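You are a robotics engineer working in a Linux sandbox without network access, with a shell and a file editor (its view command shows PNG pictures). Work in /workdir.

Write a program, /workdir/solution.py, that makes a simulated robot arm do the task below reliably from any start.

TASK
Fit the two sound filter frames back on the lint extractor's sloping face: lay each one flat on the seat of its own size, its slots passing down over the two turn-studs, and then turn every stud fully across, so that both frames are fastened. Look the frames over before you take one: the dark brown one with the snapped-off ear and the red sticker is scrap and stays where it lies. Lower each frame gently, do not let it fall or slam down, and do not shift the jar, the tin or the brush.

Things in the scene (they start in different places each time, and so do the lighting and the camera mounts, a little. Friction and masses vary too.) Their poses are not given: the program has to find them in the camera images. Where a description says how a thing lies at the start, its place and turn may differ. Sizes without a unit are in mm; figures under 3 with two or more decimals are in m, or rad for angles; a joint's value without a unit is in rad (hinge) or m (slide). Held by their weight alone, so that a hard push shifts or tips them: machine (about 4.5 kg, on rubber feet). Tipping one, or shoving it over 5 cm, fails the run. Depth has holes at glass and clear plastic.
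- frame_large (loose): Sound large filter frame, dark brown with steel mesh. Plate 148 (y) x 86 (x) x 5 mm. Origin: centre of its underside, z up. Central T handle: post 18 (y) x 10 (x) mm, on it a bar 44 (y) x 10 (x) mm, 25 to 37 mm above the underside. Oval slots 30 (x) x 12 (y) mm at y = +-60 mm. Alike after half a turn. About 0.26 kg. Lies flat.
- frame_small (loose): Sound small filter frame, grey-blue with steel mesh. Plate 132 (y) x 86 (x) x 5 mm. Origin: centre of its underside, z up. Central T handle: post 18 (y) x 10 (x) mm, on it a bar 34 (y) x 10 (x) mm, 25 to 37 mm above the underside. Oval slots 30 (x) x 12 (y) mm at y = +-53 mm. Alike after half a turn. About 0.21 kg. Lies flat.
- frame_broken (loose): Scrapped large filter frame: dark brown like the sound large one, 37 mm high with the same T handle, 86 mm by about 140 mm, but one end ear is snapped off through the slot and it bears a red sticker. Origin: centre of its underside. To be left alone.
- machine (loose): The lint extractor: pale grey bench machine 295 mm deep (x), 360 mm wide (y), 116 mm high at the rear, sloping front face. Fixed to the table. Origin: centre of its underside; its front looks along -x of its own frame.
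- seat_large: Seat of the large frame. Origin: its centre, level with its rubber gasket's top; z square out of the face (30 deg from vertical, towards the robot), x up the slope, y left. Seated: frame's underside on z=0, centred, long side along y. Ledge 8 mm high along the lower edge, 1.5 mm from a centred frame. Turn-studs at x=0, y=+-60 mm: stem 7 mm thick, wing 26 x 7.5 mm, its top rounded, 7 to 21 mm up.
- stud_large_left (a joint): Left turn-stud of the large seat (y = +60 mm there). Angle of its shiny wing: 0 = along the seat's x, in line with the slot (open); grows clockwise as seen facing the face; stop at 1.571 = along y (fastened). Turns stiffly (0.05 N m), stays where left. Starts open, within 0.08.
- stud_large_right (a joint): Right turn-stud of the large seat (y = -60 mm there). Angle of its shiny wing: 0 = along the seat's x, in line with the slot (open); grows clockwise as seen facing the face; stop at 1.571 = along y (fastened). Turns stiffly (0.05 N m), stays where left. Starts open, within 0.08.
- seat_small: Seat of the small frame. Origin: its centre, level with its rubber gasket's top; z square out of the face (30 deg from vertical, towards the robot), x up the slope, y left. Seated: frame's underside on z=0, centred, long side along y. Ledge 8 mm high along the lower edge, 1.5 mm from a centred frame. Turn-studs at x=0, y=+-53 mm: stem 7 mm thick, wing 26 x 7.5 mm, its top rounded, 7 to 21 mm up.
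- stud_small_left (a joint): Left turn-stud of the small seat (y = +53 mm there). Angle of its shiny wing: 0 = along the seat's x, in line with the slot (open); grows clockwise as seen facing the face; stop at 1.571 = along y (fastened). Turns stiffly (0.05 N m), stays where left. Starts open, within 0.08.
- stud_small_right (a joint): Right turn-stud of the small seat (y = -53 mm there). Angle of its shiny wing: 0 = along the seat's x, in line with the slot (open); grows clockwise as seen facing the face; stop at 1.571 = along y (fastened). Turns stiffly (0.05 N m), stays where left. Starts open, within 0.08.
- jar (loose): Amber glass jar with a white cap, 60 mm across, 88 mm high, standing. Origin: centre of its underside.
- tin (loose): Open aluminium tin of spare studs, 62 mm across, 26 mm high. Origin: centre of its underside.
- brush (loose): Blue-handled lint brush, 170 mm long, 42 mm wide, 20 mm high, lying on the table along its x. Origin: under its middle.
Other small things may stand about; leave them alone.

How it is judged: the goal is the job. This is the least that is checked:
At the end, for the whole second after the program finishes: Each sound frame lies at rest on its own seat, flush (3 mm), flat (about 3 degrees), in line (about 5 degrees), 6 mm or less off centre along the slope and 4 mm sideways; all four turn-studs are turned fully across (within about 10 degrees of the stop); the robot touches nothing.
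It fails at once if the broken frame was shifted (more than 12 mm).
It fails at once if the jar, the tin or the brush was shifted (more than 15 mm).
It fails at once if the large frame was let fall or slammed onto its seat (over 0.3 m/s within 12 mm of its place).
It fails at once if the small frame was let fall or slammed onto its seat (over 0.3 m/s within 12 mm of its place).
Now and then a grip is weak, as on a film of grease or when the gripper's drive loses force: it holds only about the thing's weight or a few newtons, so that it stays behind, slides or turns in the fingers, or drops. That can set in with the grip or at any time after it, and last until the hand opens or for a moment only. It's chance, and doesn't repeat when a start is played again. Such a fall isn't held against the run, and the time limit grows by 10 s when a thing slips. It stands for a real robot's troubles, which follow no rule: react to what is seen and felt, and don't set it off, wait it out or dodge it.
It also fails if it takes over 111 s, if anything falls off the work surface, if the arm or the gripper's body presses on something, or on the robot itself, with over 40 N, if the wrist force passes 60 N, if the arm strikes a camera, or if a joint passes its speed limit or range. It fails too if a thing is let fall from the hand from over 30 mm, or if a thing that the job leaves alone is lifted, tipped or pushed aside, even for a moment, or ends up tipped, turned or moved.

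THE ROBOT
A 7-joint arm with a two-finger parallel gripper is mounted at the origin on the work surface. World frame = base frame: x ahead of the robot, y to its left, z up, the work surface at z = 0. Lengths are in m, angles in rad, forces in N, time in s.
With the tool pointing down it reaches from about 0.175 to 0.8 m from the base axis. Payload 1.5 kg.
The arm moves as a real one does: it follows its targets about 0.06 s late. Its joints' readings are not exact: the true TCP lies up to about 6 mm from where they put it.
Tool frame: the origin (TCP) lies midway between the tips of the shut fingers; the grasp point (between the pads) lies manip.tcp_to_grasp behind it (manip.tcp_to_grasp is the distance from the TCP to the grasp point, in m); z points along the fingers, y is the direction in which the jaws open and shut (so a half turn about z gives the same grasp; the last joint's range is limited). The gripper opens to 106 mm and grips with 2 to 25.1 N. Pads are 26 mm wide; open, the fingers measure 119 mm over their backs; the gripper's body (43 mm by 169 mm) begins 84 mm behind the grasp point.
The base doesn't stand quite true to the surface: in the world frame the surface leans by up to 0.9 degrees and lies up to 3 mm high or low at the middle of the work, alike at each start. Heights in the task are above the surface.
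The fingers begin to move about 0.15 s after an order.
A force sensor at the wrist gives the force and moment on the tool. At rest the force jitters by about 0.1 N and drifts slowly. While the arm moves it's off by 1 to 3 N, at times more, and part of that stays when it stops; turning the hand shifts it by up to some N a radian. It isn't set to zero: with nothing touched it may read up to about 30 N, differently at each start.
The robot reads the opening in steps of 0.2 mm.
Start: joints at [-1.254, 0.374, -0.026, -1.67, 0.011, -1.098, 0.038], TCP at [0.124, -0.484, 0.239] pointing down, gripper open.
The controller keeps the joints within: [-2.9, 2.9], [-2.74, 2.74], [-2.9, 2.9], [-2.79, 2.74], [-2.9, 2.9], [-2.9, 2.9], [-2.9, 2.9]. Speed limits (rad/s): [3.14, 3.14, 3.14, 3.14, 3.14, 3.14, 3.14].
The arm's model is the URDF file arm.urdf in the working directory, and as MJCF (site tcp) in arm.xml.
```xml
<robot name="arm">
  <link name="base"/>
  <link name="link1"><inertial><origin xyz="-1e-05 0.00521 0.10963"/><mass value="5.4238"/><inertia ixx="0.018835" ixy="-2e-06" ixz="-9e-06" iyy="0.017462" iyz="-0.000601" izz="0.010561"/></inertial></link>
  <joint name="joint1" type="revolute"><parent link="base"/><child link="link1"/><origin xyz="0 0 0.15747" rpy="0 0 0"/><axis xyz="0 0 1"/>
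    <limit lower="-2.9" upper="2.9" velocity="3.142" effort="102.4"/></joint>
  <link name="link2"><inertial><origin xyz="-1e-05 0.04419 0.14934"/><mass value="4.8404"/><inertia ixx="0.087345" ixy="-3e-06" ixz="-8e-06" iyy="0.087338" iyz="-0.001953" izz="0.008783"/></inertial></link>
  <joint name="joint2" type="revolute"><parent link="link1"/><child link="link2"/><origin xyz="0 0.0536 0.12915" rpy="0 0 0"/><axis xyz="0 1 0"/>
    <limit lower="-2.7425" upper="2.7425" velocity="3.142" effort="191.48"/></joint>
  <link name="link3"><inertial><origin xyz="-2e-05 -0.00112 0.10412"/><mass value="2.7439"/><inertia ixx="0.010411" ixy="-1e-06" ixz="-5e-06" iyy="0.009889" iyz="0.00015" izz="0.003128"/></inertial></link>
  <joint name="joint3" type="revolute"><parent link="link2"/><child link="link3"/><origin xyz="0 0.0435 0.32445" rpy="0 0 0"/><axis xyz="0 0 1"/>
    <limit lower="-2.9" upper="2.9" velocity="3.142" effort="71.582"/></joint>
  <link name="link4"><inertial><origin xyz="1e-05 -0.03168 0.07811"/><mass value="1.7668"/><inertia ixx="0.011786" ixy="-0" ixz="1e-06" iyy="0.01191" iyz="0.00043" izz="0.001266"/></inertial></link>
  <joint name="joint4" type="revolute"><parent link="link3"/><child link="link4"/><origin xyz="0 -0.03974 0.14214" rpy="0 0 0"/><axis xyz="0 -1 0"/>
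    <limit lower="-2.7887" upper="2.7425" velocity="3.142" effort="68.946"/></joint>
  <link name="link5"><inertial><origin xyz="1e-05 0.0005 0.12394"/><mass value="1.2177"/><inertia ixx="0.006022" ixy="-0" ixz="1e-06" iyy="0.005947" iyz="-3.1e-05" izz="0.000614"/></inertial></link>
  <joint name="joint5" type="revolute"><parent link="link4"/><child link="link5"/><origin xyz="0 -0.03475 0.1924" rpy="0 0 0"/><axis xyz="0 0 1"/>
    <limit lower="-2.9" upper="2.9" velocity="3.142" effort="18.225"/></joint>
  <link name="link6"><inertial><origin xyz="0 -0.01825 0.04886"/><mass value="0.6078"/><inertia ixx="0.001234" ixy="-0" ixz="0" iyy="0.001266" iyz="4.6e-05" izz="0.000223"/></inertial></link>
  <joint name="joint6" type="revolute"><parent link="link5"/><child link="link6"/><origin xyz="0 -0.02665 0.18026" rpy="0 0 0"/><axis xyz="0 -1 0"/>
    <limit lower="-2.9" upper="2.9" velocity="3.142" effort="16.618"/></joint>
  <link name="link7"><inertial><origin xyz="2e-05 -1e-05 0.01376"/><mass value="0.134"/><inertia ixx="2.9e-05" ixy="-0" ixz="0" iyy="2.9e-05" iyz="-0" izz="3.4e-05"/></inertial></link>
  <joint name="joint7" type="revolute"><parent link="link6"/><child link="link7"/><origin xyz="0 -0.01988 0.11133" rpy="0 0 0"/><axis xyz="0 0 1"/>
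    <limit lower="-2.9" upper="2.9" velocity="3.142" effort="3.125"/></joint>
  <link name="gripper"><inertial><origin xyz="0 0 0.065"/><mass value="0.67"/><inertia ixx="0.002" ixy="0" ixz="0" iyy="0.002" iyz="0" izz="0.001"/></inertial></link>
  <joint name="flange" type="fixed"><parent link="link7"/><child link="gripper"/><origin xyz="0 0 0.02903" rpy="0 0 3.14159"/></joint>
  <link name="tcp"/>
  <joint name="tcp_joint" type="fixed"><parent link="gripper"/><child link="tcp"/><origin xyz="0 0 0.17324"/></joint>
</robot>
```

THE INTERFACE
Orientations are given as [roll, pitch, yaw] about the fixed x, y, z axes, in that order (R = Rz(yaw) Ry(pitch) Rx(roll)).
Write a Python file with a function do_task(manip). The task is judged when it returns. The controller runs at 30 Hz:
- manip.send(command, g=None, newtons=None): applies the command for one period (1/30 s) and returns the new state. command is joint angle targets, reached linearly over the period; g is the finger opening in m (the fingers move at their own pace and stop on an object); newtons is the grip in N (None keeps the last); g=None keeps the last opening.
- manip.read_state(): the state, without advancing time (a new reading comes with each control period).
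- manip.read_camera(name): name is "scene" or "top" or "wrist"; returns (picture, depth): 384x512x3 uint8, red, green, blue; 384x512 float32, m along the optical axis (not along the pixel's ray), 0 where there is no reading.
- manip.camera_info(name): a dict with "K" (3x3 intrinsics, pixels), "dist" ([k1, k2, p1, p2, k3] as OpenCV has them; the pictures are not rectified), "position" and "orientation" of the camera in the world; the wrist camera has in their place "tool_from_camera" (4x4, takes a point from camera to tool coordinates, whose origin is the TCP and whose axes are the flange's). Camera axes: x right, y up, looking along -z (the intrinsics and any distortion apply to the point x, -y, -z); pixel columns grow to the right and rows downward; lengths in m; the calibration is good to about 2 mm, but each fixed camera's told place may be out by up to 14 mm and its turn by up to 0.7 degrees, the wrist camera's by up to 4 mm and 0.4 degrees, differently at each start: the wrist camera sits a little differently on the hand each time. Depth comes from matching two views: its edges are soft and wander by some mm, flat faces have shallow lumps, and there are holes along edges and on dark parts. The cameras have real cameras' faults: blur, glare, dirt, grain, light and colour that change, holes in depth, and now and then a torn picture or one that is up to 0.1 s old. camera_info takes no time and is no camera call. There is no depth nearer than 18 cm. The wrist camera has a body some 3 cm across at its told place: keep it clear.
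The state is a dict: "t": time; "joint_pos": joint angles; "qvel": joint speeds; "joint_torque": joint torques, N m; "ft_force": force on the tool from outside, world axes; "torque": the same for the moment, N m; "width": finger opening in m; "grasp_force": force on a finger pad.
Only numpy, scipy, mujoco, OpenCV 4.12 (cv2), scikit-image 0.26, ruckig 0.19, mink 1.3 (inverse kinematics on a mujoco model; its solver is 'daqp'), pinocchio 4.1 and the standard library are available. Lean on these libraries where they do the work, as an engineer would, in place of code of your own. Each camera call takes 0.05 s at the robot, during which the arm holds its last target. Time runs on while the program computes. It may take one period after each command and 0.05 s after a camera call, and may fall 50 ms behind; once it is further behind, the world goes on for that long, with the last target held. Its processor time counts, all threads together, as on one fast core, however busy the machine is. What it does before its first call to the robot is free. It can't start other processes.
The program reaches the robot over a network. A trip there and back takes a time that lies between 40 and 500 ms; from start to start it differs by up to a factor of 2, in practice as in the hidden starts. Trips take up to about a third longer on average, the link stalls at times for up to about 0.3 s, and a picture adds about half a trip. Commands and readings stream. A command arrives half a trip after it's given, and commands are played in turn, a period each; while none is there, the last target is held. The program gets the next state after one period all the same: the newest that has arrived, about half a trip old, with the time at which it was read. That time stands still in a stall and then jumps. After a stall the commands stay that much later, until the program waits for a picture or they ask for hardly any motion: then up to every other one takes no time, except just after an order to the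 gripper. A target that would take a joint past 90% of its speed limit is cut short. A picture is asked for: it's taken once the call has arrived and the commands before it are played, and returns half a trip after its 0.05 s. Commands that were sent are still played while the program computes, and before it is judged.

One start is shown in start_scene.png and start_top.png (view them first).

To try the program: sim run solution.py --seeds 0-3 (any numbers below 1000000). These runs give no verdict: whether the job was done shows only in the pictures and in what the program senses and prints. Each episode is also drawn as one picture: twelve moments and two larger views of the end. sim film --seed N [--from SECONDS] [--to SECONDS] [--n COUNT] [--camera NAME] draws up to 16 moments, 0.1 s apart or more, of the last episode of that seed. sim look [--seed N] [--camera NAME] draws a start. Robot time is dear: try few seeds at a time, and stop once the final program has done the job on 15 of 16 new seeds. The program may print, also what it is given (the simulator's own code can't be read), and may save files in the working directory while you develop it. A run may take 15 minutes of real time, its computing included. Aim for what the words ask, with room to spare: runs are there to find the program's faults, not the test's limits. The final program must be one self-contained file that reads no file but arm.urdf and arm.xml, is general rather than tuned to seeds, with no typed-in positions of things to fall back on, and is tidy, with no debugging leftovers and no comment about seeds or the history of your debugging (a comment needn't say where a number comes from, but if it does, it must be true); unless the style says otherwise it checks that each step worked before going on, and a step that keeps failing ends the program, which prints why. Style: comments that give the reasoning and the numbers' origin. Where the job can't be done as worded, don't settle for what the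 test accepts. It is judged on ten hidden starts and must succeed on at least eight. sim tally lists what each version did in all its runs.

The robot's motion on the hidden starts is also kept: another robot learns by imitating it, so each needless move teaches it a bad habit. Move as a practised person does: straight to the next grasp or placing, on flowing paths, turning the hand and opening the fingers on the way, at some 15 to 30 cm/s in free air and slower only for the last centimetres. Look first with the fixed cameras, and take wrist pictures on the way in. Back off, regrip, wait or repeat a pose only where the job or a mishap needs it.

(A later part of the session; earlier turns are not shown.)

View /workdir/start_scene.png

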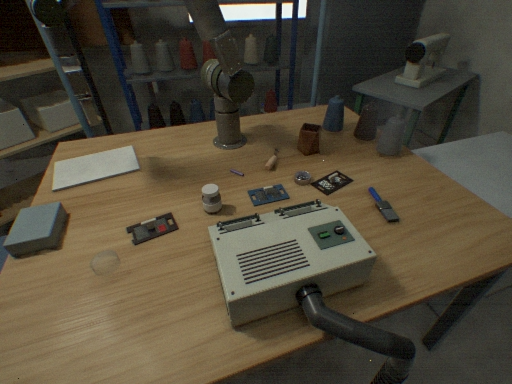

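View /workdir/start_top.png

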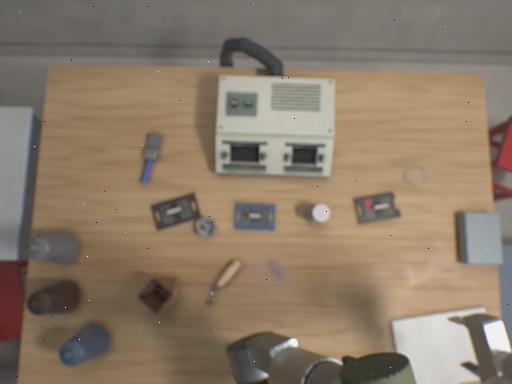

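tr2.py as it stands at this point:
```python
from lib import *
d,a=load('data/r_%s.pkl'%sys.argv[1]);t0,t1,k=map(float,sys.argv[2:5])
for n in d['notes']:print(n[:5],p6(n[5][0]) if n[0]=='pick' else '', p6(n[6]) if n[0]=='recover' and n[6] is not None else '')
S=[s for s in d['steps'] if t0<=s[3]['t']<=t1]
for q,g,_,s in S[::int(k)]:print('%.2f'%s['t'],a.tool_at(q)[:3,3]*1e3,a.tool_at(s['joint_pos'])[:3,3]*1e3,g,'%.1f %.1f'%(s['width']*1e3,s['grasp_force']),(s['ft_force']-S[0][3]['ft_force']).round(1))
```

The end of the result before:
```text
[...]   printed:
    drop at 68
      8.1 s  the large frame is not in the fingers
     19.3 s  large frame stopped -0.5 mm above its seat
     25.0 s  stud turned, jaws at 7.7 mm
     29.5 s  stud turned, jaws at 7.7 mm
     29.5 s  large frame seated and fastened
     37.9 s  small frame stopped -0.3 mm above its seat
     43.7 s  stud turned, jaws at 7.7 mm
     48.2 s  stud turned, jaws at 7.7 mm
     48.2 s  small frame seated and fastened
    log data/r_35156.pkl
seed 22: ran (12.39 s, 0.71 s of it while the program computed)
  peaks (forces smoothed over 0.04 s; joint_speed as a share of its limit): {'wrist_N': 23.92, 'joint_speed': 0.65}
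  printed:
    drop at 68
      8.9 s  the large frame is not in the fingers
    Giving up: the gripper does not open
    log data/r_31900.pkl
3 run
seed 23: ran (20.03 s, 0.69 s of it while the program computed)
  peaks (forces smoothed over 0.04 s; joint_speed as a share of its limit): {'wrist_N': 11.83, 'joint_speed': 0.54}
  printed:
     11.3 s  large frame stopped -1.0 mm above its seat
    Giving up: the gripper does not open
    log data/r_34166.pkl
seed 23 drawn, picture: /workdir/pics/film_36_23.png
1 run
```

```bash
cd /workdir; python tr2.py 31900 8.2 11.5 3; python tr2.py 34166 15.5 19 3; python tr2.py 35265 13.5 18 3; cp $(ls -t pics/film_*_22.png | head -1) o.png;cp $(ls -t pics/film_*_20.png | head -1) o2.png
```

View /workdir/o.png

View /workdir/o2.png

```text
('inspect', 0, 78, 2, 3)  
('pick', 78, 129, 3, 3) [457.72 -50.37   1.41  -0.5    0.59  20.77] 
('sight_seat', 170, 179, 3, 4)  
('lower', 179, 215, 4, 4)  
('recover', 215, 275, 4, 4)  
8.20 [538.51  30.04 129.84] [496.39  38.01 131.41] None 9.9 20.0 [0. 0. 0.]
8.30 [554.85  27.   128.28] [516.    34.31 130.71] 0.022 9.9 20.0 [ 2.8 -1.  -0.1]
8.40 [565.23  25.63 122.73] [537.12  29.93 129.54] 0.022 9.9 20.0 [ 2.4 -0.6 -1.3]
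8.50 [570.62  25.49 115.32] [554.72  26.26 128.21] 0.022 9.9 20.0 [ 2.3 -0.8 -0.6]
8.60 [573.09  25.55 110.92] [566.6   24.54 124.22] None 15.9 0.3 [ 2.2 -0.3  2.4]
8.70 [574.13  25.57 109.07] [569.91  24.71 114.83] None 21.2 0.0 [ 1.9 -0.4  2.2]
8.80 [575.21  25.6  107.15] [573.94  25.69 110.84] None 22.0 0.0 [ 2.9 -0.2  2.4]
8.90 [576.29  25.62 105.24] [574.41  25.69 109.46] None 9.9 0.0 [ 1.8 -1.2  3. ]
9.00 [576.65  25.63 104.6 ] [575.63  25.88 107.97] 0.04 1.3 0.0 [ 2.6 -0.5  2.3]
9.10 [576.65  25.63 104.6 ] [575.98  25.89 106.88] 0.04 0.5 10.4 [-9.   1.2 20. ]
9.20 [576.65  25.63 104.6 ] [576.02  25.89 106.81] 0.04 0.5 12.0 [-11.3   2.1  22.7]
9.30 [576.65  25.63 104.6 ] [578.6   26.04 108.37] 0.04 6.6 10.8 [-6.8  1.8 21.5]
9.40 [576.65  25.63 104.6 ] [586.81  26.46 113.6 ] 0.04 26.4 8.8 [ 1.8 -0.2 23. ]
9.50 [576.65  25.63 104.6 ] [591.66  26.72 116.89] 0.04 38.1 8.4 [ 5.2 -0.3 23.3]
9.60 [576.65  25.63 104.6 ] [592.24  26.77 117.28] 0.04 39.7 8.3 [ 4.6 -0.2 22.9]
9.70 [576.65  25.63 104.6 ] [592.32  26.76 117.34] 0.04 39.9 8.3 [ 4.8 -0.3 22.9]
9.80 [576.65  25.63 104.6 ] [592.31  26.76 117.34] 0.04 39.9 8.3 [ 4.6 -0.3 22.8]
9.90 [576.65  25.63 104.6 ] [592.32  26.77 117.35] 0.04 39.9 8.3 [ 4.6 -0.2 22.8]
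10.00 [576.65  25.63 104.6 ] [592.32  26.77 117.34] 0.04 39.9 8.3 [ 4.6 -0.4 22.9]
10.10 [576.65  25.63 104.6 ] [592.32  26.74 117.33] 0.04 39.9 8.3 [ 4.8 -0.3 23. ]
10.20 [576.65  25.63 104.6 ] [592.35  26.77 117.36] 0.04 39.9 8.3 [ 4.8 -0.3 22.8]
10.30 [576.65  25.63 104.6 ] [592.33  26.77 117.35] 0.04 39.9 8.3 [ 4.7 -0.4 22.8]
10.40 [576.65  25.63 104.6 ] [592.33  26.77 117.35] 0.04 39.9 8.3 [ 4.8 -0.3 22.8]
10.50 [576.65  25.63 104.6 ] [592.33  26.77 117.34] 0.04 39.9 8.3 [ 4.7 -0.2 22.8]
10.60 [576.65  25.63 104.6 ] [592.33  26.76 117.35] 0.04 39.9 8.3 [ 4.7 -0.3 22.7]
10.70 [576.65  25.63 104.6 ] [592.33  26.77 117.35] 0.04 39.9 8.3 [ 4.7 -0.2 22.8]
10.80 [576.65  25.63 104.6 ] [592.34  26.76 117.36] 0.04 39.9 8.3 [ 4.7 -0.3 22.9]
10.90 [576.65  25.63 104.6 ] [592.32  26.75 117.34] 0.04 39.9 8.3 [ 4.6 -0.4 22.9]
('inspect', 0, 59, 2, 3)  
('pick', 59, 110, 3, 3) [ 436.28 -297.1     2.59   -0.34    0.1   -21.78] 
('sight_seat', 188, 197, 3, 4)  
('lower', 197, 284, 4, 4)  
('seated', 349, 353, 4, 5)  
('turn_stud', 353, 490, 5, 5)  
15.53 [600.12 174.85  80.04] [600.09 174.53  79.4 ] 0.021 7.5 9.0 [0. 0. 0.]
15.62 [600.12 174.85  80.04] [600.09 174.48  79.39] 0.021 7.5 9.0 [-0.9 -0.5 -1. ]
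15.72 [600.12 174.85  80.04] [600.09 174.39  79.39] 0.021 7.5 9.0 [-0.7 -0.4 -0.4]
15.82 [600.12 174.85  80.04] [600.35 175.5   80.54] 0.021 15.7 0.0 [-4.1  1.1  5.7]
15.93 [600.12 174.85  80.04] [600.08 175.54  80.42] 0.021 20.3 0.0 [-4.5  0.7  5.3]
16.02 [600.12 174.85  80.04] [600.32 175.77  80.69] 0.021 20.9 0.2 [-3.3 -0.   4.5]
16.12 [600.12 174.85  80.04] [599.9  174.27  80.43] 0.021 21.0 0.7 [-2.7 -2.5  5.8]
16.23 [600.12 174.85  80.04] [599.68 173.53  80.38] 0.021 21.0 1.6 [-3.2 -2.2  4.7]
16.32 [600.12 174.85  80.04] [599.5  173.49  80.27] None 21.0 1.6 [-3.7 -2.5  4.9]
16.43 [600.12 174.85  80.04] [599.34 173.42  80.17] None 21.0 1.6 [-5.1 -2.9  4.7]
16.52 [600.12 174.85  80.04] [599.2  173.42  80.09] None 21.0 1.7 [-4.7 -2.9  4.6]
16.62 [600.12 174.85  80.04] [599.12 173.44  80.03] 0.022 21.0 1.6 [-4.6 -2.2  4.9]
16.73 [600.12 174.85  80.04] [599.13 173.47  80.04] 0.022 21.0 1.6 [-4.9 -2.5  4.6]
16.82 [600.12 174.85  80.04] [599.15 173.47  80.04] 0.022 21.0 1.6 [-5.  -2.5  4.9]
16.93 [600.12 174.85  80.04] [599.39 173.86  80.12] 0.022 21.6 0.9 [-5.4 -1.7  4.7]
17.02 [600.12 174.85  80.04] [599.67 174.87  80.18] 0.022 22.0 0.8 [-4.7 -1.5  4.8]
17.12 [600.12 174.85  80.04] [599.68 174.84  80.17] 0.022 22.0 0.7 [-4.8 -1.7  5. ]
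17.23 [600.12 174.85  80.04] [599.7  174.86  80.17] 0.022 22.0 0.8 [-4.9 -1.6  4.9]
17.32 [600.12 174.85  80.04] [599.74 174.87  80.18] 0.022 22.0 0.9 [-5.  -1.6  4.7]
17.43 [600.12 174.85  80.04] [599.78 174.88  80.12] 0.022 22.0 0.9 [-5.3 -1.7  5.1]
17.52 [600.12 174.85  80.04] [599.79 174.87  80.08] 0.022 22.0 1.0 [-5.5 -1.7  5.4]
17.62 [600.12 174.85  80.04] [599.83 174.92  80.04] 0.022 22.0 1.0 [-5.7 -1.8  5.7]
17.73 [600.12 174.85  80.04] [599.84 174.91  80.01] 0.022 22.0 1.0 [-5.9 -1.8  5.7]
17.82 [600.12 174.85  80.04] [599.9  175.05  79.95] 0.022 22.0 1.0 [-5.8 -1.8  5.7]
17.93 [600.12 174.85  80.04] [599.92 175.01  79.96] 0.022 22.0 1.1 [-5.9 -1.8  5.6]
18.02 [600.12 174.85  80.04] [599.92 174.99  79.94] 0.022 22.0 1.1 [-6.1 -1.6  5.7]
18.12 [600.12 174.85  80.04] [599.95 175.01  79.95] 0.022 22.0 1.2 [-6.3 -1.5  5.6]
18.23 [600.12 174.85  80.04] [599.96 174.99  79.95] 0.022 22.0 1.2 [-6.3 -1.7  5.7]
18.32 [600.12 174.85  80.04] [599.96 174.98  79.93] 0.022 22.0 1.2 [-6.4 -1.7  5.7]
18.43 [600.12 174.85  80.04] [599.96 175.    79.93] 0.022 22.0 1.2 [-6.4 -1.6  5.8]
18.52 [600.12 174.85  80.04] [599.97 175.    79.94] 0.022 22.0 1.2 [-6.5 -1.6  5.8]
('inspect', 0, 53, 2, 3)  
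('pick', 53, 104, 3, 3) [ 402.79 -351.09    5.1    -0.37   -0.09  -12.35] 
('sight_seat', 164, 173, 3, 4)  
('lower', 173, 192, 4, 4)  
('recover', 192, 271, 4, 6)  [513.12 -87.53  19.5   -0.22  25.69   0.31]
('pick', 271, 373, 6, 6) [513.12 -87.53  19.5   -0.22  25.69   0.31] 
13.52 [530.89 -87.22  71.39] [527.29 -83.58  81.71] 0.028 28.0 0.0 [0. 0. 0.]
13.62 [530.83 -87.22  71.1 ] [529.73 -85.56  72.35] None 28.0 0.0 [ 0.1 -0.   0.1]
13.72 [530.34 -87.24  69.12] [529.81 -86.36  68.12] None 28.0 0.0 [ 0.2 -0.4 -0.7]
13.82 [529.82 -87.25  66.98] [530.81 -87.09  70.34] None 28.0 0.0 [ 0.5 -0.5  0.2]
13.92 [529.3  -87.26  64.84] [531.16 -87.15  70.15] None 28.0 0.0 [-0.  -0.3 -0.7]
14.02 [528.78 -87.27  62.7 ] [531.31 -87.19  69.11] None 28.0 0.0 [ 0.2 -0.4 -0.2]
14.12 [528.26 -87.28  60.57] [530.14 -87.09  66.36] None 28.0 0.0 [ 0.   0.3 -0.7]
14.22 [527.74 -87.29  58.43] [529.41 -87.03  63.86] None 28.0 0.0 [-0.1 -0.8 -0. ]
14.32 [527.22 -87.3   56.29] [528.69 -87.15  61.52] None 28.0 0.0 [-0.   0.2  0.1]
14.42 [526.7  -87.31  54.15] [528.09 -87.1   59.26] None 28.0 0.0 [ 0.2 -0.   0.4]
14.52 [526.18 -87.32  52.02] [527.56 -87.07  57.24] None 28.0 0.0 [ 0.1  0.1 -0.1]
14.62 [525.66 -87.33  49.88] [527.05 -87.03  55.08] None 28.0 0.0 [-0.1 -0.5 -0.2]
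14.72 [525.14 -87.35  47.74] [526.5  -87.02  52.89] None 28.0 0.0 [ 0.2 -0.3  0.5]
14.82 [524.62 -87.36  45.6 ] [525.98 -87.03  50.77] None 28.0 0.0 [-0.4 -0.4  0.2]
14.92 [524.09 -87.37  43.47] [525.44 -87.08  48.63] None 28.0 0.0 [-0.4 -0.2 -0. ]
15.02 [523.57 -87.38  41.33] [524.92 -87.13  46.48] None 28.0 0.0 [ 0.1 -0.3  0. ]
15.12 [523.05 -87.39  39.19] [524.38 -87.31  44.37] None 28.0 0.0 [-0.4 -0.7 -0.2]
15.22 [522.53 -87.4   37.05] [523.85 -87.34  42.2 ] None 28.0 0.0 [ 0.2 -0.8  0.3]
15.32 [522.01 -87.41  34.92] [523.33 -87.42  40.07] None 28.0 0.0 [-0.  -0.1  0.2]
15.42 [521.52 -87.42  32.89] [522.8  -87.48  37.94] None 28.0 0.0 [ 0.5 -0.2  0.4]
15.52 [521.43 -87.42  32.52] [522.25 -87.6   35.81] None 28.0 0.0 [-0.1 -0.1  0.2]
15.62 [521.43 -87.42  32.52] [521.72 -87.59  33.67] None 28.0 0.0 [-0.1 -0.2 -0.2]
15.72 [521.43 -87.42  32.52] [521.11 -87.54  32.24] None 28.0 0.0 [-0.1 -0.1 -0.2]
15.82 [521.43 -87.42  32.52] [521.42 -87.55  32.46] None 28.0 0.0 [ 0.3 -0.   0.2]
15.92 [521.43 -87.42  32.52] [521.18 -87.46  32.25] None 21.8 0.0 [-0.  -0.1  0.2]
16.02 [521.43 -87.42  32.52] [521.26 -87.5   32.13] None 13.0 19.3 [ 0.7 -0.5 -0.5]
16.12 [521.43 -87.42  32.82] [521.25 -87.49  32.14] None 13.0 19.3 [ 0.9 -0.6 -0.8]
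16.22 [521.43 -87.42  37.15] [521.27 -87.52  32.38] None 13.0 20.0 [ 1.1 -0.4 -0.3]
16.32 [521.43 -87.42  49.9 ] [521.25 -87.52  32.37] None 13.0 20.0 [ 0.8 -0.3  0.1]
16.42 [521.43 -87.42  71.41] [521.41 -87.38  33.11] None 12.8 20.0 [ 2.8 -1.4 -1.6]
16.52 [521.43 -87.42  98.15] [519.4  -86.16  36.99] None 12.6 19.7 [  3.3  -2.8 -22.8]
```

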